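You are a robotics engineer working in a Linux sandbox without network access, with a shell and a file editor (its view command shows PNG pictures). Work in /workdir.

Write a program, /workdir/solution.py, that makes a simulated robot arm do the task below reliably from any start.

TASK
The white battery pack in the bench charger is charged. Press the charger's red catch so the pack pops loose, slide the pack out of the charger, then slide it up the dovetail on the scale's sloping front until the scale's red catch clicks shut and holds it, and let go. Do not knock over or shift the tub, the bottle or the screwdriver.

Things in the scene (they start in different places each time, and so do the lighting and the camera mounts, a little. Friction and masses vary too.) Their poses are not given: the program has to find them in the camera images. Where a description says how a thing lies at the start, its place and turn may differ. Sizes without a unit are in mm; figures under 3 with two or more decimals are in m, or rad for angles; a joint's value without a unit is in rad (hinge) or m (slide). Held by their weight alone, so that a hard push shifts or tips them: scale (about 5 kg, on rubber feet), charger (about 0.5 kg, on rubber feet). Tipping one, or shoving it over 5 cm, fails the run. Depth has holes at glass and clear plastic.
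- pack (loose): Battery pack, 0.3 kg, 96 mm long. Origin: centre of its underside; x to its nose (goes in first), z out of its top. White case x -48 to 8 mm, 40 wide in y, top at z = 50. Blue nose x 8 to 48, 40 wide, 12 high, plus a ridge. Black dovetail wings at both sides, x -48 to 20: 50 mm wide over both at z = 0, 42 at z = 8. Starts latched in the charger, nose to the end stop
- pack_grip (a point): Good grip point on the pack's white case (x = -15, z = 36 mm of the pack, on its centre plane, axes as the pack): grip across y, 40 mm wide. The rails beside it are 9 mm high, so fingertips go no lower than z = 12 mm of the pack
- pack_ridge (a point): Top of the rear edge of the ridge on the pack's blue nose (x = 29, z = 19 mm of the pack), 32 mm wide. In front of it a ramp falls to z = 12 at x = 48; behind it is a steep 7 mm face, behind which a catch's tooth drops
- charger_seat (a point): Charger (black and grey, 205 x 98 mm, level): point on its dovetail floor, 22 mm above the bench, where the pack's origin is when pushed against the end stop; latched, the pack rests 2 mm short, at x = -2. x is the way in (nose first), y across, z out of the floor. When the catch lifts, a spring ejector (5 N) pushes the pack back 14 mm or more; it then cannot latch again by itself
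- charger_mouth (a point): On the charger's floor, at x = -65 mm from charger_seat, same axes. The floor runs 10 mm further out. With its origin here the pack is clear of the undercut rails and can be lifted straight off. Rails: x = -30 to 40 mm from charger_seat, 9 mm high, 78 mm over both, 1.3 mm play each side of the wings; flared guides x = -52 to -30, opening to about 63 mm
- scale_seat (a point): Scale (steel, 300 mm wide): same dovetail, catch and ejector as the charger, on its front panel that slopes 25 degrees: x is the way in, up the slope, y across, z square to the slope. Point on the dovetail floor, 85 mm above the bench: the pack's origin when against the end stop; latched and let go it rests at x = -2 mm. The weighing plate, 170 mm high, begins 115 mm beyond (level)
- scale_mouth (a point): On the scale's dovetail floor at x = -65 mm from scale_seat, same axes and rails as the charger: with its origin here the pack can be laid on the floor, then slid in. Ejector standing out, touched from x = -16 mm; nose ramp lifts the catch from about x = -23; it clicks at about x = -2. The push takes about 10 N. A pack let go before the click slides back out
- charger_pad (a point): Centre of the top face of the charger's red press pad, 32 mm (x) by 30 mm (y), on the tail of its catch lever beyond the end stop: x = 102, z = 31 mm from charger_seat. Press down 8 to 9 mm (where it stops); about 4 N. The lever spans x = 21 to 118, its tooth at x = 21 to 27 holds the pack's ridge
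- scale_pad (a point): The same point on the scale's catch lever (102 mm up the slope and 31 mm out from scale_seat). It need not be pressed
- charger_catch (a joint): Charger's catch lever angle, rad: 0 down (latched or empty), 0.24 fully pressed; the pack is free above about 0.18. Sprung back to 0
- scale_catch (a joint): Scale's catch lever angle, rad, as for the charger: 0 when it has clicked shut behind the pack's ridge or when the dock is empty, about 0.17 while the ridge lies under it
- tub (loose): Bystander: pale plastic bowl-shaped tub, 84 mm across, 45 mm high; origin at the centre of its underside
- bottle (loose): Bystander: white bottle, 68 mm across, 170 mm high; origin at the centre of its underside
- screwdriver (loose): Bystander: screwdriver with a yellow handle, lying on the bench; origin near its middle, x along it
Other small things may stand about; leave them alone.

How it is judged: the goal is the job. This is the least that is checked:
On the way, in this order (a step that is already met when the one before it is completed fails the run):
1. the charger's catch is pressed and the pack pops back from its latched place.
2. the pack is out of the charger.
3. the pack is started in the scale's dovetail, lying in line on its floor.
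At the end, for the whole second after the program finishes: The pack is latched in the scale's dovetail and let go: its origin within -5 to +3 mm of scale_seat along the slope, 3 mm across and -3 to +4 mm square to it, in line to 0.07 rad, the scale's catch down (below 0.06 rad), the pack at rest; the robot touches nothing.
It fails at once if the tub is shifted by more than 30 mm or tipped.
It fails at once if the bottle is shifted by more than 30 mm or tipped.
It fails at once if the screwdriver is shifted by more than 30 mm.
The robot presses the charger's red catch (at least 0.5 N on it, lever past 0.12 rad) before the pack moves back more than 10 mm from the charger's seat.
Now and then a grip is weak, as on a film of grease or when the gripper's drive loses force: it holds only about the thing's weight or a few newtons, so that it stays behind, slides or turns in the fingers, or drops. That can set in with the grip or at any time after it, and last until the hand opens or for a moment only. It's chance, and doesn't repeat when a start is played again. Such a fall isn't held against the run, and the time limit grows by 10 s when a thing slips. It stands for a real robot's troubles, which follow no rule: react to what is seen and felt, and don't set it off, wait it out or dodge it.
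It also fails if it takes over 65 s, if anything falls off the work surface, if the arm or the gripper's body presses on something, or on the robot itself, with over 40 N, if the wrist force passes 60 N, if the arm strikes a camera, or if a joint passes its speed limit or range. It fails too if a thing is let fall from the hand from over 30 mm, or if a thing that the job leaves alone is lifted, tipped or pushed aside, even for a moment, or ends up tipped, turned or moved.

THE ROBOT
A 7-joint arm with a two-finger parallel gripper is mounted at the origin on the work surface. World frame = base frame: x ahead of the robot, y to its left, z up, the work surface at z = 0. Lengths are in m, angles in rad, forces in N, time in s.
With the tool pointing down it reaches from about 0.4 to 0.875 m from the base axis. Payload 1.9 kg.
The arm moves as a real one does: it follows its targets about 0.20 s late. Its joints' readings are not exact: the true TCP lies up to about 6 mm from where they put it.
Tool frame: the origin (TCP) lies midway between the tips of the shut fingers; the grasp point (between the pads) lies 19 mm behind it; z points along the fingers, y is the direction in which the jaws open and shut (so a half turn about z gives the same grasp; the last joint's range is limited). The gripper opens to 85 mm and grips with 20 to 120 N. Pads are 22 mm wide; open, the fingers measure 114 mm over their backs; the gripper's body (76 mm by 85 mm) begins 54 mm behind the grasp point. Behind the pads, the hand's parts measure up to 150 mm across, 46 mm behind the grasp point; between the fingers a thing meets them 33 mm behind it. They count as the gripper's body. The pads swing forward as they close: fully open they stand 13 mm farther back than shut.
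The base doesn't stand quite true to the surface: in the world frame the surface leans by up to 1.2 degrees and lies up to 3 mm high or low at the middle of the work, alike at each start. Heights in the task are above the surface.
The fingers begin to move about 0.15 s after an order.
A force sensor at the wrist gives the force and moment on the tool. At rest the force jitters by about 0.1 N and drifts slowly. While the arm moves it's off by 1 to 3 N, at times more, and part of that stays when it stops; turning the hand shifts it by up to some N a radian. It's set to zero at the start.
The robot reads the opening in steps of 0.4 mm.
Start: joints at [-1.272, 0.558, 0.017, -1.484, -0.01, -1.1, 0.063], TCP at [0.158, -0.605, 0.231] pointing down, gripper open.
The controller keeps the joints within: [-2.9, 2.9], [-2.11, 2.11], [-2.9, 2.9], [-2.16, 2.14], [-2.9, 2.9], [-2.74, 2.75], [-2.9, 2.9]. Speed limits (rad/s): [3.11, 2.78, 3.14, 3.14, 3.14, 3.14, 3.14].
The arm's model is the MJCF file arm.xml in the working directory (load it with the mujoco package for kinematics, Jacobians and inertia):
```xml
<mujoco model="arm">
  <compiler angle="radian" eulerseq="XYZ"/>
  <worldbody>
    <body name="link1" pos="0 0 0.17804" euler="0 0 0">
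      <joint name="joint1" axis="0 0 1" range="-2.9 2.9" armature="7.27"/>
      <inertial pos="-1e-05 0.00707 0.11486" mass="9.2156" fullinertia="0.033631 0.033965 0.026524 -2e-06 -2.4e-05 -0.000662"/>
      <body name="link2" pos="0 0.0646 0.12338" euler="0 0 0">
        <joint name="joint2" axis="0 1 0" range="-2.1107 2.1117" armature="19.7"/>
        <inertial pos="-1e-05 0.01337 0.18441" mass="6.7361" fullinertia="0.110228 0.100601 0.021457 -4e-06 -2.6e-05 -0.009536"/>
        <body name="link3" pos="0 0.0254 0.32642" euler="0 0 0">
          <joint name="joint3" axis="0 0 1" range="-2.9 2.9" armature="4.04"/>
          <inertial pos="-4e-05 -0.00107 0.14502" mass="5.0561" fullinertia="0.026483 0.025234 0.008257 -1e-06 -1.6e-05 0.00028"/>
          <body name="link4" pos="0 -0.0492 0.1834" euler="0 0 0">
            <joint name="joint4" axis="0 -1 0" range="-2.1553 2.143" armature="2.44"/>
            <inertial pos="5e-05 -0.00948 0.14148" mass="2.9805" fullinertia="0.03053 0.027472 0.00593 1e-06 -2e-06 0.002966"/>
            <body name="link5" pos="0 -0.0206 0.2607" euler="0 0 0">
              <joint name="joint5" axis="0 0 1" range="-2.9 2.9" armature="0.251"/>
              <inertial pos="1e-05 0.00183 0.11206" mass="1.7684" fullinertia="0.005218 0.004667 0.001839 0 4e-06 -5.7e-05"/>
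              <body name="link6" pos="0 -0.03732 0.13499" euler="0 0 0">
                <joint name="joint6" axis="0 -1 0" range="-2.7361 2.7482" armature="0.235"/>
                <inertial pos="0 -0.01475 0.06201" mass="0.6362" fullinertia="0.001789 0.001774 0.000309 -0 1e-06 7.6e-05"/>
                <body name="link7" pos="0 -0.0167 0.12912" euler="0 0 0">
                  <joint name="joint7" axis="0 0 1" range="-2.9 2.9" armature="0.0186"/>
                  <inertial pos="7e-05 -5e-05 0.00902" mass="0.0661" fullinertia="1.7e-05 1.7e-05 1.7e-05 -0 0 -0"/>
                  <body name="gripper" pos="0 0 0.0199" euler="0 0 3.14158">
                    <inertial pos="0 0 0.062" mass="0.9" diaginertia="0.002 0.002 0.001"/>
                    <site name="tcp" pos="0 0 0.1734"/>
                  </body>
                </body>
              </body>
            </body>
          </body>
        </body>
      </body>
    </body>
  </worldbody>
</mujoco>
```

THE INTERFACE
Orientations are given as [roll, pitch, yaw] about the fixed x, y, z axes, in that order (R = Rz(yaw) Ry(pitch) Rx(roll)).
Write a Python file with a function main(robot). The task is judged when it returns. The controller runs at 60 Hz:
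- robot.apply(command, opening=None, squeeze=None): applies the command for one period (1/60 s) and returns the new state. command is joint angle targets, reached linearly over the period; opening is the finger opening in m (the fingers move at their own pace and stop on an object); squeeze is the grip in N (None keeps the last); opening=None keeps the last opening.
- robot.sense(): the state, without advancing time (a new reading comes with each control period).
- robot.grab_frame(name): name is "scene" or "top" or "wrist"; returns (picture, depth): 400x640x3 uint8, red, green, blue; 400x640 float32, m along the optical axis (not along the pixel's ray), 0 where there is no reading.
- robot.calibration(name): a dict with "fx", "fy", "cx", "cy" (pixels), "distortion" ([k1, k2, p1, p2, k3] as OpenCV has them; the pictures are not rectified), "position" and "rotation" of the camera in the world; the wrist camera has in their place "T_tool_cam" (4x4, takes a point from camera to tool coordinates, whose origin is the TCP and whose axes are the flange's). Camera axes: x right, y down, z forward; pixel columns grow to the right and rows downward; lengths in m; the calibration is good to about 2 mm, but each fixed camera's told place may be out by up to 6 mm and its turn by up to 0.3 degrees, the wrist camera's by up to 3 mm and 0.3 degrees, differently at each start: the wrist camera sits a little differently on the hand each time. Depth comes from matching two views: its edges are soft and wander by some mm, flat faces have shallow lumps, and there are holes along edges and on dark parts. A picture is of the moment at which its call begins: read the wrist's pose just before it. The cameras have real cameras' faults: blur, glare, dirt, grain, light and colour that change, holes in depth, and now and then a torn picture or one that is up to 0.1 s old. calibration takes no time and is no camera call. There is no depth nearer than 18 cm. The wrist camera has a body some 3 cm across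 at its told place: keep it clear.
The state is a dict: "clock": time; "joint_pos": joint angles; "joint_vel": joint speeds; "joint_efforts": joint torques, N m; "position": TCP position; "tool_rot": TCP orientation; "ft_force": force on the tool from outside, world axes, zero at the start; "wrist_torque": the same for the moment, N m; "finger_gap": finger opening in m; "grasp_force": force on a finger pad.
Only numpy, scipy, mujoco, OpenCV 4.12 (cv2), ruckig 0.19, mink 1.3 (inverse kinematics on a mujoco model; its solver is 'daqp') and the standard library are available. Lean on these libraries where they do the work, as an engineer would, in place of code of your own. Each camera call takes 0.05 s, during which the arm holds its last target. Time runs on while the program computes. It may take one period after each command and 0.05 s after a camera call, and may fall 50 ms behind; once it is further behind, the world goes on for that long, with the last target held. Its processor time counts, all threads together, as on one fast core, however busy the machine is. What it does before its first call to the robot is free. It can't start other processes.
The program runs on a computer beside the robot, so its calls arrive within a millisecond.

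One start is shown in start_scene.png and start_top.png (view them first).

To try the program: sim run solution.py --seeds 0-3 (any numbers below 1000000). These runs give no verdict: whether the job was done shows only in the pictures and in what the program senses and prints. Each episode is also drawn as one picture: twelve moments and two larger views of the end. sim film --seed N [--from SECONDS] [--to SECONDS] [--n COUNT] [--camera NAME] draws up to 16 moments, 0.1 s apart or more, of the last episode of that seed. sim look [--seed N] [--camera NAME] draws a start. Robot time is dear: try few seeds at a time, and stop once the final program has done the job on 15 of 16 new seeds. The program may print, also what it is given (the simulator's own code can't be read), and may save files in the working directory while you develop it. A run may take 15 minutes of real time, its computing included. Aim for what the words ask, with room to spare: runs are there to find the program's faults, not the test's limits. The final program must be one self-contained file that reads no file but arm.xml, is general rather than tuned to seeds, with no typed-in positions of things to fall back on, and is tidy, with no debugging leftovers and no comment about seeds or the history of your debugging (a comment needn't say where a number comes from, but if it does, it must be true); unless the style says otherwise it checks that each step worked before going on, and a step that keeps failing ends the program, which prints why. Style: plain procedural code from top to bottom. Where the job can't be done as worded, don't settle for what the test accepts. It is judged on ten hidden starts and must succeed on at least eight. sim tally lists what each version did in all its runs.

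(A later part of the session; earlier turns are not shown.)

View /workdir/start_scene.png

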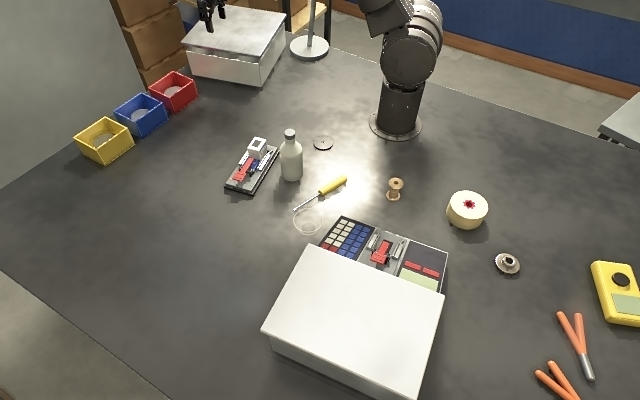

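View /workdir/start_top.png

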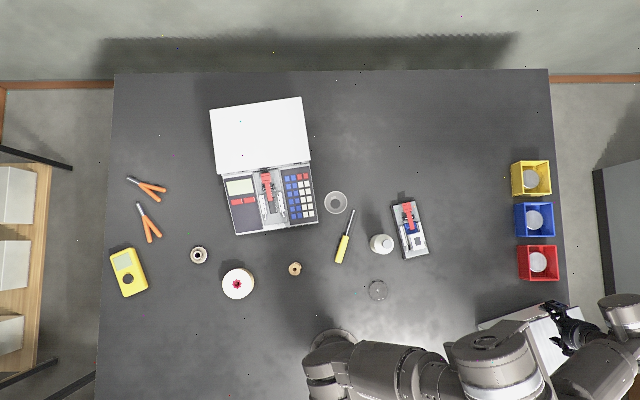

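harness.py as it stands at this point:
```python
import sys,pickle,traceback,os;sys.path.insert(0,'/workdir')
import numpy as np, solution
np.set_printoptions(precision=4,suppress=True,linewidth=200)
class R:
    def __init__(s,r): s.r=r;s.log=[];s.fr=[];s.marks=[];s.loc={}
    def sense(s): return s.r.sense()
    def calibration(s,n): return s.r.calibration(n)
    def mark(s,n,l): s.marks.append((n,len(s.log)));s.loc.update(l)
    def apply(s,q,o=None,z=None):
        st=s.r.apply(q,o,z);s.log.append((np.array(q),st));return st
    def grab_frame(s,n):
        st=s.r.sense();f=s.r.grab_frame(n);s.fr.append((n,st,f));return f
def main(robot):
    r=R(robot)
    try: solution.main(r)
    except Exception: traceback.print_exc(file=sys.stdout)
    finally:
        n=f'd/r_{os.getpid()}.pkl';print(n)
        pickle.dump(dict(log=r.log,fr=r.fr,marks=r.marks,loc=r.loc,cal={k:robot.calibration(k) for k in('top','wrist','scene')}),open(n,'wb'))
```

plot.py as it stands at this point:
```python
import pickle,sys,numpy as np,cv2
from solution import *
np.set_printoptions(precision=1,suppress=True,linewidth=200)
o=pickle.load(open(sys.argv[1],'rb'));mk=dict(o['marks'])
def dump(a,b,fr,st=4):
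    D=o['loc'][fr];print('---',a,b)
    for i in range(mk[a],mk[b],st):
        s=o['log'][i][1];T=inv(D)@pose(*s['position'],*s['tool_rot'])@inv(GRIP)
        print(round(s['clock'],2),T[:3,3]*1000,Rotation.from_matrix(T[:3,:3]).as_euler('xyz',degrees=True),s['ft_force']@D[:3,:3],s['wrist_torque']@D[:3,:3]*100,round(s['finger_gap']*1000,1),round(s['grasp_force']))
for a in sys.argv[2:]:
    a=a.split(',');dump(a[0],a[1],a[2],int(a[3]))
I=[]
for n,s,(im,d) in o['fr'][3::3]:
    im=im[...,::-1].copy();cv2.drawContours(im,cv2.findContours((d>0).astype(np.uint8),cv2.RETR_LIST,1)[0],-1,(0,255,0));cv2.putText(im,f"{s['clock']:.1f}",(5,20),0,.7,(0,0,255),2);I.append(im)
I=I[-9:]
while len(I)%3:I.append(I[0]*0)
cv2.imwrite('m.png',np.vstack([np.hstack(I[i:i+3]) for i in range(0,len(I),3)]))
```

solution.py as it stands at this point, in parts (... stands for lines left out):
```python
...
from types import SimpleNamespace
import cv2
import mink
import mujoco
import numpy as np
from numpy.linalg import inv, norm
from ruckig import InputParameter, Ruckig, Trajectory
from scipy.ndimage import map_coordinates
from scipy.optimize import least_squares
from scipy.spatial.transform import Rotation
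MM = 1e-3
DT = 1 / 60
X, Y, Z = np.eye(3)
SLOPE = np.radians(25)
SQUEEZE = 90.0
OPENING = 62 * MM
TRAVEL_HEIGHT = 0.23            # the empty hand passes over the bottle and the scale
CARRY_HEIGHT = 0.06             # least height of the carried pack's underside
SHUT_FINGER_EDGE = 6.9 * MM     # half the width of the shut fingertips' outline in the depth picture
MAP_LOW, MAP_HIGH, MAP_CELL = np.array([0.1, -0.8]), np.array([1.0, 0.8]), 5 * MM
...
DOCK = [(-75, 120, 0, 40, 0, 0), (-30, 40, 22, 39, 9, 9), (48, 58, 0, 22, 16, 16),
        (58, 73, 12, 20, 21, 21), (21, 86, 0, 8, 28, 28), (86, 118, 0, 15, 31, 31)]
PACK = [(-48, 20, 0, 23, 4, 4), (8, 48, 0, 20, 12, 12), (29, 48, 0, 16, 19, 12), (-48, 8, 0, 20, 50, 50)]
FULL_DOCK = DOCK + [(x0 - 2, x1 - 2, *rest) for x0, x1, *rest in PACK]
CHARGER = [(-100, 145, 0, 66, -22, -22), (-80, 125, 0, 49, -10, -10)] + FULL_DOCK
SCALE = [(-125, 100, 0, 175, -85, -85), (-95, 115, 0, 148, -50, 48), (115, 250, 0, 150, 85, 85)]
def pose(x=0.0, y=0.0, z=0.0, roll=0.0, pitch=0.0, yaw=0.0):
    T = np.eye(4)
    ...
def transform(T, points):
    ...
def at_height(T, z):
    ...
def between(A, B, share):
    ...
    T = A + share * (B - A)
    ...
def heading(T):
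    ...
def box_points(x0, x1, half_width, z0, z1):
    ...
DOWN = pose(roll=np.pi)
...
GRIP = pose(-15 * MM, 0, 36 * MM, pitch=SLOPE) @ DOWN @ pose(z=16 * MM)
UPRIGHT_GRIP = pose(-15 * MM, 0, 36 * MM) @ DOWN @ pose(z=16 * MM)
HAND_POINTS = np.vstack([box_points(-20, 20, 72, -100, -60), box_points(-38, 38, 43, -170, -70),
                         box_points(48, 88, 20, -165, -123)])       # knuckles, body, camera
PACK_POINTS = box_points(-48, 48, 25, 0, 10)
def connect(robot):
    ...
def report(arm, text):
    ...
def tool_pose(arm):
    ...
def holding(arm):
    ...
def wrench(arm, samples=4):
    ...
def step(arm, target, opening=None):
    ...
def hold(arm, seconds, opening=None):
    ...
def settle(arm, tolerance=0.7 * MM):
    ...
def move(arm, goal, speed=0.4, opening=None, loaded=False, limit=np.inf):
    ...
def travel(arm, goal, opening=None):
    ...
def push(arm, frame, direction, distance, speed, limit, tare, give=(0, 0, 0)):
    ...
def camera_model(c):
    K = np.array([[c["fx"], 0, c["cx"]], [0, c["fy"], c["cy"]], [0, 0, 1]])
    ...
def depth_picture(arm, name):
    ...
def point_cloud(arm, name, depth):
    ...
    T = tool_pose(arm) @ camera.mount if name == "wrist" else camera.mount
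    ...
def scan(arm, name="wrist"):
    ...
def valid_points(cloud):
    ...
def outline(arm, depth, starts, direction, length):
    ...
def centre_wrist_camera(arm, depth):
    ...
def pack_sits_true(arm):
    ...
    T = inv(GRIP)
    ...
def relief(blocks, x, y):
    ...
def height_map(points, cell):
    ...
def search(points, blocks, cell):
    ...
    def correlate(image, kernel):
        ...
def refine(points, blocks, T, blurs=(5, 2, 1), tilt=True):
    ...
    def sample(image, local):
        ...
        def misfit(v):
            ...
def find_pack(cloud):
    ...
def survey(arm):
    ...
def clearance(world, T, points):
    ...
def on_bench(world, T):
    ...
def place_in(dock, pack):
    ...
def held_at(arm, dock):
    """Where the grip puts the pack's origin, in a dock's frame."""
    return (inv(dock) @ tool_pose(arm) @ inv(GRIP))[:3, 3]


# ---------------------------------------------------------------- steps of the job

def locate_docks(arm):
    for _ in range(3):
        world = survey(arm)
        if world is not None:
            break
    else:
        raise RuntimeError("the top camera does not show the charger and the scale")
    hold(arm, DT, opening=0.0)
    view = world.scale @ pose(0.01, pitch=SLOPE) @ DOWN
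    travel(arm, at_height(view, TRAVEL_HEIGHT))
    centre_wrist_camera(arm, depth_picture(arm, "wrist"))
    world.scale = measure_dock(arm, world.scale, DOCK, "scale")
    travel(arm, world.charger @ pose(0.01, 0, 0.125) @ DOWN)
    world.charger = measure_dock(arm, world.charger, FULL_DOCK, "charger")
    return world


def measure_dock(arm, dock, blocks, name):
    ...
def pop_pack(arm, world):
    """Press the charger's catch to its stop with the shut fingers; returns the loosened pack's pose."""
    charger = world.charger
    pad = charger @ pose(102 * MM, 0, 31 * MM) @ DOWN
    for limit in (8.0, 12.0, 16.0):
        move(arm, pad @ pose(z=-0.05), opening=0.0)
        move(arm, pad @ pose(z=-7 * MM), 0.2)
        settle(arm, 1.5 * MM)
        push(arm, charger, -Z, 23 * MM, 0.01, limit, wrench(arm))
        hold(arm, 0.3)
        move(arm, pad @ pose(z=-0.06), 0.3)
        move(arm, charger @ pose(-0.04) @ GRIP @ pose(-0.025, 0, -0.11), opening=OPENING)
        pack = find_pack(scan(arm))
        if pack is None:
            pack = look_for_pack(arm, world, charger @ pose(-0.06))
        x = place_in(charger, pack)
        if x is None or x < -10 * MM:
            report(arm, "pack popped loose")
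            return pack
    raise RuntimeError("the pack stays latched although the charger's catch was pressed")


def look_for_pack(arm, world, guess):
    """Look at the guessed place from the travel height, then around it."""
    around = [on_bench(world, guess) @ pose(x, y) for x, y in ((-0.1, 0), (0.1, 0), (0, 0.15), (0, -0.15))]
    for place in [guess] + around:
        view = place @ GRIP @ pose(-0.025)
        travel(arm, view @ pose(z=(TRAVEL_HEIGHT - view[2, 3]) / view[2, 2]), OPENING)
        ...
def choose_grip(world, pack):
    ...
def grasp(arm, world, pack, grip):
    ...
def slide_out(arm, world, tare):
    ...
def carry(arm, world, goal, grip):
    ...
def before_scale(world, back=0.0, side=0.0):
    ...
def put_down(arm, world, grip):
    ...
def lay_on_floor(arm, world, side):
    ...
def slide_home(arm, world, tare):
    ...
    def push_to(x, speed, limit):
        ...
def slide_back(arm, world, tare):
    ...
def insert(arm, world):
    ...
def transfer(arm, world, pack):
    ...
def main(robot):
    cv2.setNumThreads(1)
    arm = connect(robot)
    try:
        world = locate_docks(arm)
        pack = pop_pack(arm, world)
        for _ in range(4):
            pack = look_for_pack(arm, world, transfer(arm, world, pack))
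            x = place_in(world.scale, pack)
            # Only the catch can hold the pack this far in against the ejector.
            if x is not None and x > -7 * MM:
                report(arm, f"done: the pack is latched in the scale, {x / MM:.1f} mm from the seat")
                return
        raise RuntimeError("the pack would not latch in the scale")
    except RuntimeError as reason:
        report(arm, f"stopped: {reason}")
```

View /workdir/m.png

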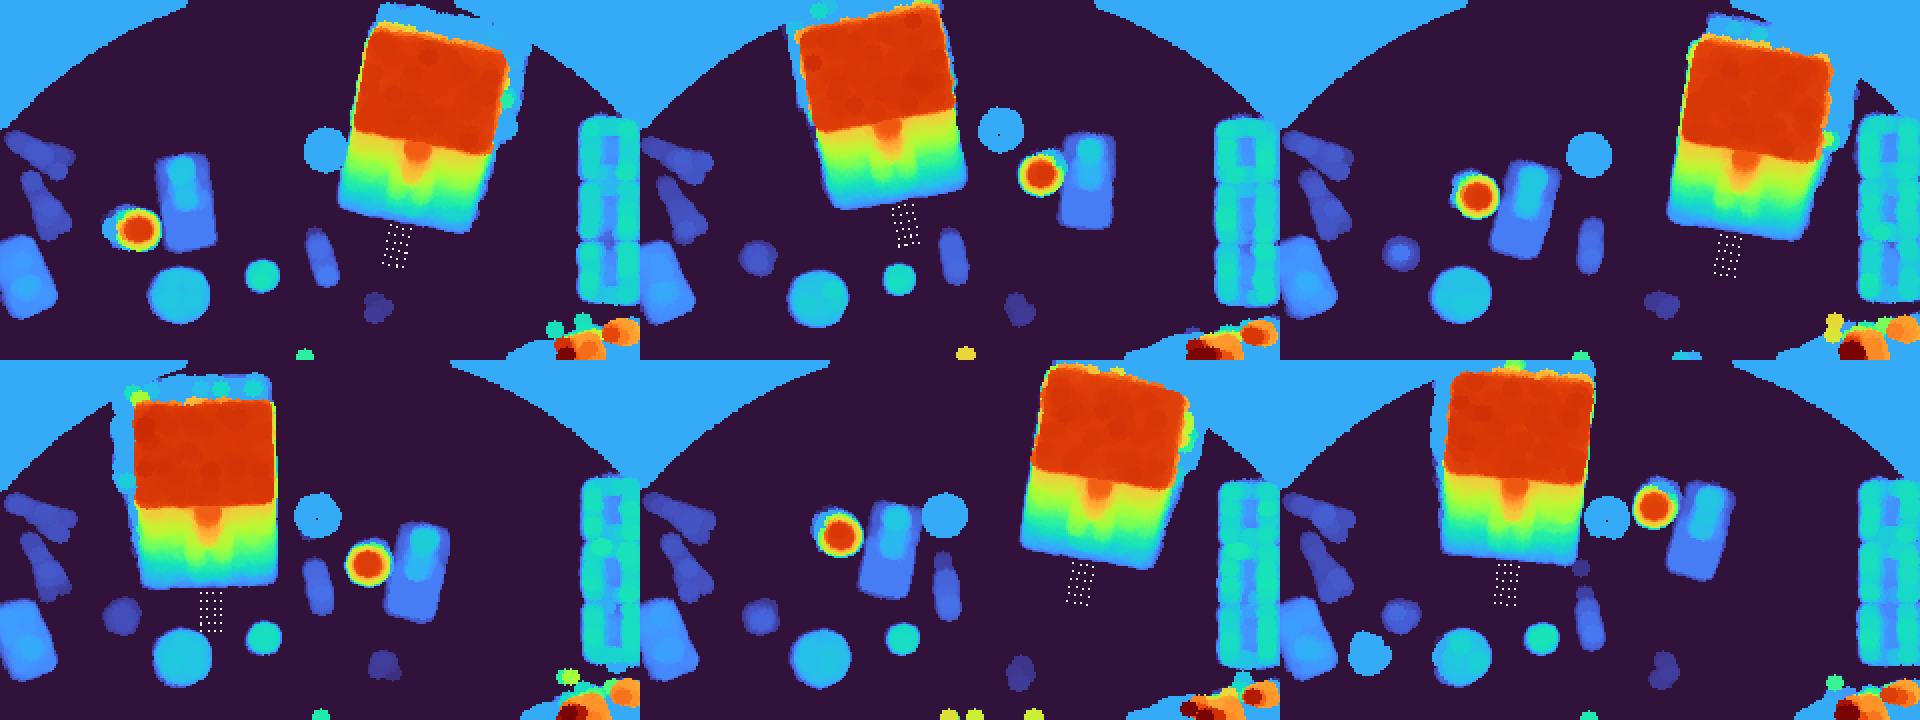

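```bash
cd /workdir; rm d/r_*; cat > harness.py <<'E'
import sys,pickle,traceback,os;sys.path.insert(0,'/workdir')
import numpy as np, solution as S
np.set_printoptions(precision=1,suppress=True,linewidth=200)
class R:
    def __init__(s,r): s.r=r;s.log=[];s.fr=[];s.marks=[];s.loc={};s.hook=None
    def sense(s): return s.r.sense()
    def calibration(s,n): return s.r.calibration(n)
    def apply(s,q,o=None,z=None):
        if s.hook: o=s.hook(o)
        st=s.r.apply(q,o,z);s.log.append((np.array(q),st));return st
    def grab_frame(s,n):
        st=s.r.sense();f=s.r.grab_frame(n);s.fr.append((n,st,f));return f
def wrap(r,name):
    f=getattr(S,name)
    def g(*a,**k):
        i=len(r.log);out=f(*a,**k);j=len(r.log)
        if name=='locate_docks': r.loc.update(charger=out.charger,scale=out.scale,bench=out.bench,world=out)
        r.marks.append((name,i,j))
        if j>i:
            F=max(np.linalg.norm(l[1]['ft_force']) for l in r.log[i:j])
            x=''
            if name in('pop_pack','look_for_pack'):
                T=np.linalg.inv(r.loc['charger' if name=='pop_pack' else 'scale'])@out;x=np.r_[T[:3,3]*1e3,S.Rotation.from_matrix(T[:3,:3]).as_euler('xyz',degrees=True)]
            print(f"      [{name} {r.log[i][1]['clock']:.1f}-{r.log[j-1][1]['clock']:.1f} peak {F:.0f} N {x}]")
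        return out
    setattr(S,name,g)
def main(robot,setup=None):
    r=R(robot)
    for n in 'locate_docks pop_pack grasp slide_out carry lay_on_floor slide_home slide_back put_down look_for_pack'.split(): wrap(r,n)
    if setup: setup(r)
    try: S.main(r)
    except Exception: traceback.print_exc(file=sys.stdout)
    finally:
        n=f'd/r_{os.getpid()}.pkl';print(n)
        pickle.dump(dict(log=r.log,fr=r.fr,marks=r.marks,loc=r.loc,cal={k:robot.calibration(k) for k in('top','wrist','scene')}),open(n,'wb'))
E
cat > plot.py <<'E'
import pickle,sys,numpy as np,cv2
from solution import *
np.set_printoptions(precision=1,suppress=True,linewidth=200)
o=pickle.load(open(sys.argv[1],'rb'))
for a in sys.argv[2:]:
    a,b,fr,st=a.split(',');D=o['loc'][fr];print('---')
    for q,s in [l for l in o['log'] if float(a)<=l[1]['clock']<=float(b)][::int(st)]:
        T=inv(D)@pose(*s['position'],*s['tool_rot'])@inv(GRIP)
        print(round(s['clock'],2),T[:3,3]*1000,Rotation.from_matrix(T[:3,:3]).as_euler('xyz',degrees=True),s['ft_force']@D[:3,:3],s['wrist_torque']@D[:3,:3]*100,round(s['finger_gap']*1000,1),round(s['grasp_force']))
I=[]
for n,s,(im,d) in o['fr'][3::3]:
    im=im[...,::-1].copy();cv2.drawContours(im,cv2.findContours(cv2.medianBlur((d>0).astype(np.uint8),3),cv2.RETR_LIST,1)[0],-1,(0,255,0));cv2.putText(im,f"{s['clock']:.1f}",(5,20),0,.7,(0,0,255),2);I.append(im)
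I=I[-9:]
while len(I)%3:I.append(I[0]*0)
cv2.imwrite('m.png',np.vstack([np.hstack(I[i:i+3]) for i in range(0,len(I),3)]))
E
sim run harness.py --seeds 2-5
```

```text
seed 2: ran (34.49 s, 1.04 s of it while the program computed)
  peaks (forces smoothed over 0.04 s; joint_speed as a share of its limit): {'wrist_N': 20.58, 'joint_speed': 0.34}
  printed:
      2.9 s  scale measured, 85% of the points fit
      5.8 s  charger measured, 87% of the points fit
          [locate_docks 0.9-5.8 peak 5 N ]
          [look_for_pack 11.6-13.1 peak 3 N [-211.6  518.4   28.8   -3.7   24.7   -6.4]]
     13.1 s  pack popped loose
          [pop_pack 6.1-13.1 peak 21 N [-40.3  -0.5   0.1  -0.6  -0.3  -0.1]]
          [grasp 13.2-16.8 peak 30 N ]
          [slide_out 16.8-18.1 peak 4 N ]
     18.1 s  carrying at 60 mm, 2
          [carry 18.1-21.4 peak 5 N ]
     21.7 s  nose outline off by -0.1 mm at the tip, 0.1 mm at the side
     25.5 s  floor met at -1.0 mm
          [lay_on_floor 21.9-25.5 peak 9 N ]
     30.8 s  push ended at -0.4 mm
          [slide_home 25.5-30.8 peak 18 N ]
          [look_for_pack 31.2-32.9 peak 3 N [ 0.1 -0.3 -0.7  0.1  0.5 -0.3]]
     32.9 s  done: the pack is latched in the scale, 0.4 mm from the seat
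    d/r_13647.pkl
seed 3: ran (36.37 s, 1.03 s of it while the program computed)
  peaks (forces smoothed over 0.04 s; joint_speed as a share of its limit): {'wrist_N': 16.93, 'joint_speed': 0.41}
  printed:
      4.1 s  scale measured, 86% of the points fit
      7.0 s  charger measured, 87% of the points fit
          [locate_docks 0.9-7.0 peak 5 N ]
          [look_for_pack 13.3-14.9 peak 3 N [-152.2 -501.3   -0.6   -5.4   24.5  -14.4]]
     14.9 s  pack popped loose
          [pop_pack 7.2-14.9 peak 17 N [-39.6  -1.1  -1.3  -0.1  -0.2   0.2]]
          [grasp 15.0-18.6 peak 29 N ]
          [slide_out 18.6-19.9 peak 4 N ]
     19.9 s  carrying at 101 mm, 2
          [carry 20.0-23.8 peak 6 N ]
     24.1 s  nose outline off by 1.6 mm at the tip, -0.6 mm at the side
     27.6 s  floor met at 0.2 mm
          [lay_on_floor 24.3-27.6 peak 9 N ]
     32.7 s  push ended at -1.1 mm
          [slide_home 27.7-32.7 peak 16 N ]
          [look_for_pack 33.2-34.8 peak 3 N [ 0.1 -1.4 -1.   0.   0.7 -0.1]]
     34.8 s  done: the pack is latched in the scale, 0.3 mm from the seat
    d/r_13649.pkl
seed 4: ran (34.01 s, 0.89 s of it while the program computed)
  peaks (forces smoothed over 0.04 s; joint_speed as a share of its limit): {'wrist_N': 16.44, 'joint_speed': 0.3}
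  printed:
      3.0 s  scale measured, 86% of the points fit
      5.8 s  charger measured, 87% of the points fit
          [locate_docks 0.8-5.8 peak 6 N ]
          [look_for_pack 11.5-12.9 peak 2 N [-237.   476.8   37.5   -1.    24.6   -1. ]]
     12.9 s  pack popped loose
          [pop_pack 6.1-12.9 peak 17 N [-38.7   0.8  -0.8  -0.4  -0.4   0.1]]
          [grasp 13.1-16.7 peak 29 N ]
          [slide_out 16.7-18.0 peak 7 N ]
     18.0 s  carrying at 60 mm, 2
          [carry 18.1-21.1 peak 5 N ]
     21.4 s  nose outline off by 1.1 mm at the tip, 0.1 mm at the side
     25.1 s  floor met at -0.4 mm
          [lay_on_floor 21.6-25.2 peak 10 N ]
     30.3 s  push ended at -0.7 mm
          [slide_home 25.2-30.3 peak 16 N ]
          [look_for_pack 30.7-32.4 peak 3 N [-0.3 -0.2 -0.9  0.2  0.7 -0.3]]
     32.4 s  done: the pack is latched in the scale, 0.1 mm from the seat
    d/r_13648.pkl
seed 5: ran (35.29 s, 0.94 s of it while the program computed)
  peaks (forces smoothed over 0.04 s; joint_speed as a share of its limit): {'wrist_N': 17.45, 'joint_speed': 0.37}
  printed:
      3.7 s  scale measured, 86% of the points fit
      6.6 s  charger measured, 86% of the points fit
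          [locate_docks 0.6-6.6 peak 5 N ]
          [look_for_pack 12.6-14.0 peak 3 N [ -69.1 -461.   -40.    -5.1   24.8  -11.8]]
     14.0 s  pack popped loose
          [pop_pack 6.8-14.0 peak 15 N [-41.6  -1.1  -1.4  -0.5  -0.1  -0.4]]
          [grasp 14.2-17.8 peak 27 N ]
          [slide_out 17.8-19.1 peak 5 N ]
     19.1 s  carrying at 71 mm, 2
          [carry 19.1-22.5 peak 6 N ]
     22.8 s  nose outline off by 1.1 mm at the tip, 1.2 mm at the side
     26.3 s  floor met at 0.4 mm
          [lay_on_floor 23.0-26.3 peak 10 N ]
     31.5 s  push ended at -0.7 mm
          [slide_home 26.3-31.5 peak 17 N ]
          [look_for_pack 32.0-33.6 peak 3 N [-0.  -1.5 -0.8  0.2  0.5  0.5]]
     33.6 s  done: the pack is latched in the scale, 0.1 mm from the seat
    d/r_13650.pkl
seed 2 drawn, picture: /workdir/pics/film_16_2.png
seed 3 drawn, picture: /workdir/pics/film_16_3.png
seed 4 drawn, picture: /workdir/pics/film_16_4.png
seed 5 drawn, picture: /workdir/pics/film_16_5.png
4 run
```

```bash
cd /workdir; python plot.py d/r_13650.pkl 16.2,19.2,charger,6 25,32.3,scale,8
```

View /workdir/m.png

View /workdir/pics/film_16_3.png

```text
---
16.21 [-34.6  -0.2  10.2] [-0.  -0.7 -0. ] [ 0.6 -0.6 -0.4] [ -1.1 -30.2   0.2] 62.2 0
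16.31 [-34.6  -0.2   3.2] [-0.  -0.7 -0. ] [ 0.5 -0.5 -0.2] [ -1.1 -30.2   1.4] 62.2 0
16.41 [-34.4  -0.3  -0.3] [-0.  -0.7 -0. ] [ 0.5 -0.8  0.1] [ -1.7 -30.    1. ] 62.2 0
16.51 [-34.   -0.7  -1.1] [-0.1 -0.7  0. ] [ 0.5 -0.3  0.2] [ -2.7 -30.1   0.7] 62.2 0
16.61 [-33.7  -0.7  -1.3] [-0.1 -0.8  0. ] [ 0.6 -0.4  0. ] [ -1.5 -30.2  -0.3] 62.2 0
16.71 [-33.8  -0.7  -1.4] [-0.1 -0.8  0. ] [ 0.6 -0.1  0.3] [ -1.1 -29.    0.8] 62.2 0
16.81 [-34.9  -0.6  -2. ] [-0.1 -0.7  0. ] [-0.3 -0.8  0.8] [ -2.1 -28.6   1.8] 62.2 0
16.91 [-37.4  -0.4  -3.3] [-0.1 -0.6  0. ] [ 0.5 -0.6 -0.1] [ -0.3 -30.1   0.7] 62.2 0
17.01 [-40.3  -0.2  -4.1] [-0.1 -0.4  0. ] [0.8 0.3 0.8] [ -0.6 -30.2   1.3] 62.2 0
17.11 [-41.6  -0.1  -2.6] [-0.1 -0.5  0. ] [ 0.4 -0.3  0. ] [ -2.1 -28.6   1.7] 62.2 0
17.21 [-41.8  -0.4  -0.8] [-0.1 -0.7 -0. ] [ 0.6 -0.4 -0.2] [ -2.2 -29.7   0.6] 62.2 0
17.31 [-41.9  -0.7  -0.2] [-0.1 -0.7 -0. ] [ 0.4 -0.5  0.3] [ -1.  -29.4  -0.4] 62.2 0
17.41 [-42.   -0.7  -0.1] [-0.1 -0.7 -0. ] [ 0.3 -0.1 -0. ] [ -1.8 -30.5  -0.1] 62.2 0
17.51 [-42.   -0.7  -0.2] [-0.1 -0.7 -0. ] [ 0.4 -0.3 -0.2] [ -1.6 -29.3  -0.4] 51.2 0
17.61 [-42.   -0.6   0.1] [-0.1 -0.8 -0. ] [-0.8  4.9  9. ] [ 71.1  36.  -12.3] 39.0 89
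17.71 [-41.9  -0.7   0.2] [-0.1 -0.8 -0. ] [ 0.1  1.5 -1.9] [ 27.1 -31.3  -4.6] 38.7 90
17.81 [-41.9  -0.7   0.2] [-0.1 -0.8 -0. ] [ 0.1  1.7 -1.8] [ 34.4 -32.4  -6.6] 38.7 90
17.91 [-41.9  -0.7   0.2] [-0.1 -0.8 -0. ] [2.7 1.9 2.1] [ 31.7 -49.3  -4.4] 38.7 91
18.01 [-43.9  -0.6   0.2] [-0.1 -0.8 -0. ] [ 1.2  0.6 -1.6] [ 10.  -54.5  -1.9] 38.7 90
18.11 [-47.8  -0.2   0.3] [-0.1 -0.7 -0. ] [ 0.7  0.1 -2.5] [ -2.8 -50.1   1.2] 38.7 90
18.21 [-51.4   0.1   0.7] [-0.  -0.8 -0. ] [-0.2 -0.8 -2.3] [ -1.5 -48.6   1.4] 38.7 90
18.31 [-55.2   0.3   0.9] [-0.  -0.8 -0. ] [-0.5 -0.  -2.8] [  0.5 -49.7  -0.5] 38.7 90
18.41 [-59.2   0.    0.9] [-0.  -0.8 -0.1] [ 0.3 -0.2 -2. ] [ -1.5 -49.6   0.4] 38.7 90
18.51 [-63.2  -0.1   0.9] [-0.  -0.8 -0.1] [ 1.3 -1.1 -3.1] [ -2.  -47.8   1.2] 38.7 90
18.61 [-65.5  -0.    1.1] [-0.  -0.8 -0.1] [ 0.3 -0.1 -2.4] [ -1.  -47.5  -0. ] 38.7 90
18.71 [-66.2  -0.    1.1] [-0.  -0.8 -0.1] [ 0.5  0.2 -2.8] [  2.9 -49.9  -0.7] 38.7 90
18.81 [-66.2  -0.5   1.7] [-0.1 -0.8 -0. ] [ 0.5 -0.1 -2.8] [ -1.2 -49.4   0.2] 38.7 90
18.91 [-65.3  -0.6   3.6] [-0.1 -1.  -0. ] [ 0.5 -0.2 -3. ] [ -2.2 -56.1   0.9] 38.7 90
19.01 [-66.2  -0.6   6.8] [-0.1 -0.9 -0.1] [-0.1  0.1 -2.9] [ -1.2 -48.7   0.2] 38.7 90
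19.11 [-67.   -0.6   9.9] [-0.1 -0.8 -0.1] [ 0.5 -0.3 -3.2] [ -1.8 -50.4   0.3] 38.7 90
---
25.01 [-87.8  -0.7   6.3] [-0.1  0.2  0.1] [-1.4 -0.5 -2.4] [-5.   3.2  3.3] 38.7 90
25.14 [-86.    0.    6.2] [-0.   0.1  0. ] [-0.6 -0.7 -2.3] [-2.5 -0.9  1.9] 38.7 90
25.27 [-85.5   0.1   6.2] [ 0.  0. -0.] [-1.  -0.6 -2.4] [-2.9 -0.1  2.2] 38.7 90
25.41 [-85.3   0.3   5.5] [ 0.  0. -0.] [-1.   0.1 -2.3] [-2.8 -0.7  2.1] 38.7 90
25.54 [-85.4   0.3   4.6] [ 0.  0. -0.] [-1.3 -0.2 -2.3] [-1.9  1.5  2.4] 38.7 90
25.68 [-85.2   0.2   3.8] [0. 0. 0.] [-0.4 -0.  -2.6] [-2.1 -0.3  2.1] 38.7 90
25.81 [-85.    0.2   3.1] [ 0.  -0.   0.1] [-1.2 -0.5 -2.4] [-2.4  1.5  2.5] 38.7 90
25.94 [-85.    0.2   2.3] [ 0.  -0.   0.1] [-1.4 -0.4 -2.2] [-1.6  1.5  2. ] 38.7 90
26.07 [-84.9   0.1   1.5] [ 0.  -0.   0.1] [-1.4 -0.1 -2. ] [-0.   1.4  0.6] 38.7 90
26.21 [-84.7  -0.6   0.7] [-0.  -0.   0.1] [-1.8 -0.2  1.5] [ 7.4 18.2  2. ] 38.7 91
26.34 [-84.9  -0.6   0.3] [-0.1  0.   0.1] [-2.7 -1.1 13.3] [ 8.5 70.9  3.1] 38.7 92
26.48 [-84.9  -0.6   0.3] [-0.1  0.   0.1] [-2.7 -1.1 13.4] [ 9.5 72.3  3.6] 38.7 92
26.61 [-83.7  -0.    0.4] [-0.  -0.1  0.1] [-4.6 -0.6  9.4] [ 2.7 90.   7.9] 38.7 92
26.74 [-81.    0.3   0.5] [ 0.  -0.1  0. ] [-3.1 -0.9  4.3] [ 3.  47.9  4.1] 38.7 91
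26.88 [-78.6   0.1   0.8] [ 0.  -0.2 -0. ] [-1.2 -0.1 -1.8] [-0.   4.4  2.2] 38.7 90
27.01 [-76.7  -0.3   1.2] [-0.  -0.1 -0. ] [-1.2  0.1 -2.7] [-2.3  0.8  2.2] 38.7 90
27.14 [-74.8  -0.4   1.6] [-0.  -0.1 -0. ] [-0.9 -0.2 -2.2] [-1.8 -0.5  2.9] 38.7 90
27.27 [-72.7  -0.4   2. ] [-0.  -0.1 -0. ] [-1.4  0.  -2.5] [-2.8  2.2  3.4] 38.7 90
27.41 [-69.8  -0.3   2.5] [ 0.  -0.1 -0. ] [-1.2 -0.7 -2.9] [-2.2  2.1  2.6] 38.7 90
27.54 [-66.4  -0.2   2.8] [ 0.  -0.1 -0. ] [-1.2 -0.4 -2. ] [-1.9  1.3  2.1] 38.7 90
27.68 [-63.6  -0.3   2.3] [-0.  -0.1 -0. ] [-0.7 -0.6 -2.2] [-3.6  1.4  2.9] 38.7 90
27.81 [-60.6  -0.4   2.1] [-0. -0. -0.] [-1.5 -0.7 -3. ] [-2.4  0.5  1.9] 38.7 90
27.94 [-57.3  -0.4   2. ] [-0. -0. -0.] [-1.  -0.2 -2.5] [-2.8  2.   2.3] 38.7 90
28.07 [-54.   -0.3   2.1] [-0. -0. -0.] [-1.8 -0.5 -1.6] [-2.1  1.1  2.3] 38.7 90
28.21 [-50.7  -0.4   2. ] [-0.  -0.  -0.1] [-1.1  0.1 -2.2] [-3.1  1.5  2.4] 38.7 90
28.34 [-47.4  -0.3   2. ] [-0.  -0.  -0.1] [-0.7  0.  -2.5] [2.  1.5 1.1] 38.7 90
28.48 [-44.1  -0.2   2. ] [-0.   0.  -0.1] [-1.9  0.5 -2.9] [ 9.   4.9 -0.3] 38.7 90
28.61 [-40.8  -0.2   2. ] [-0.   0.  -0.1] [-1.8  0.2 -2.7] [17.   6.3 -1.9] 38.7 90
28.74 [-37.5  -0.1   2. ] [-0.   0.  -0.1] [-2.7  0.9 -2.7] [24.2  6.7 -4.5] 38.7 90
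28.88 [-34.2  -0.1   2. ] [-0.   0.  -0.1] [-1.8  1.3 -3.3] [32.3  8.  -5.9] 38.7 91
29.01 [-30.8  -0.    2. ] [-0.   0.  -0.1] [-1.9  1.8 -3.7] [40.3  9.4 -9.6] 38.7 91
29.14 [-27.5   0.    2. ] [ 0.   0.  -0.1] [-2.5  1.9 -4. ] [ 49.4  10.7 -12.2] 38.7 91
29.27 [-24.   -0.1   2. ] [-0. -0. -0.] [-2.5  4.3 -4.8] [ 87.2  16.2 -24.3] 38.7 91
29.41 [-21.1  -0.1   1.9] [-0.  0.  0.] [-4.8  4.6 -6.7] [105.5  45.9 -30.9] 38.7 91
29.54 [-18.   -0.1   1.9] [-0.  0.  0.] [-4.2  4.5 -7.4] [103.2  45.1 -30.8] 38.7 91
29.68 [-14.7   0.    1.9] [-0.   0.1 -0. ] [-7.3  5.1 -5.9] [107.2 101.8 -30.1] 38.7 91
29.81 [-13.5   0.1   1.9] [-0.1  0.3  0.1] [-9.9  3.7 -5.2] [ 83.5 132.5 -28.3] 38.7 92
29.94 [-11.1   0.1   1.8] [-0.1  0.3  0.1] [-8.9  3.3 -4.4] [ 78.2 130.4 -25.1] 38.7 92
30.07 [-9.8  0.2  1.8] [-0.1  0.3  0.1] [-9.2  3.5 -4.7] [ 77.8 131.7 -28. ] 38.7 92
30.21 [-8.6  0.2  1.8] [-0.1  0.3  0.1] [-8.8  3.4 -4.9] [ 74.  126.8 -27. ] 38.7 92
30.34 [-7.5  0.2  1.8] [-0.1  0.3  0. ] [-8.2  3.1 -4.9] [ 67.6 114.9 -26.1] 38.7 92
30.48 [-6.4  0.3  1.8] [-0.1  0.3  0. ] [-8.5  3.2 -5. ] [ 71.7 119.2 -28.8] 38.7 92
30.61 [-5.6  0.2  1.8] [-0.1  0.3  0. ] [-8.3  3.4 -4.8] [ 72.8 120.9 -28.8] 38.7 92
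30.74 [-4.6  0.3  1.8] [-0.1  0.3  0. ] [-7.9  3.1 -5.1] [ 65.7 114.7 -27.9] 38.7 92
30.88 [-3.7  0.3  1.8] [-0.1  0.3  0. ] [-8.3  3.  -4.9] [ 68.  116.2 -28.3] 38.7 92
31.01 [-2.7  0.3  1.8] [-0.1  0.3  0. ] [-8.4  2.8 -4.8] [ 68.6 117.1 -29.5] 38.7 92
31.14 [-1.9  0.3  1.8] [-0.1  0.3  0. ] [-8.4  3.2 -4.6] [ 69.2 118.4 -29.8] 38.7 92
31.27 [-0.8  0.4  1.8] [-0.1  0.3  0. ] [-9.2  2.5 -4.7] [ 67.1 127.5 -23.2] 38.7 92
31.41 [-0.8  0.3  1.9] [-0.1  0.4  0.1] [-12.4   4.6  -4.6] [106.8 179.3 -43.4] 38.7 92
31.54 [-0.7  0.3  1.9] [-0.1  0.4  0.1] [-15.7   5.2  -3.7] [132.5 227.7 -60.5] 38.7 92
31.68 [-0.7  0.3  1.9] [-0.1  0.5  0.1] [-16.    5.7  -2.8] [139.9 239.4 -63.9] 38.7 92
31.81 [1.8 0.5 1.3] [-0.   0.1  0.2] [ 0.5 -1.2  0.3] [-6.6 -3.4  5.2] 54.6 0
31.94 [2.8 1.2 0.9] [ 0.  -0.1  0.1] [ 0.3 -0.5 -0.1] [-3.9 -1.4  3.4] 62.2 0
32.08 [0.9 0.3 0.5] [-0.   0.   0.1] [-0.4 -0.7  0. ] [-2.4  0.5  2.4] 62.2 0
32.21 [ 0.5 -0.1  1.2] [-0.  0.  0.] [ 0.2 -0.1 -0.8] [-2.5 -0.2  1.2] 62.2 0
```

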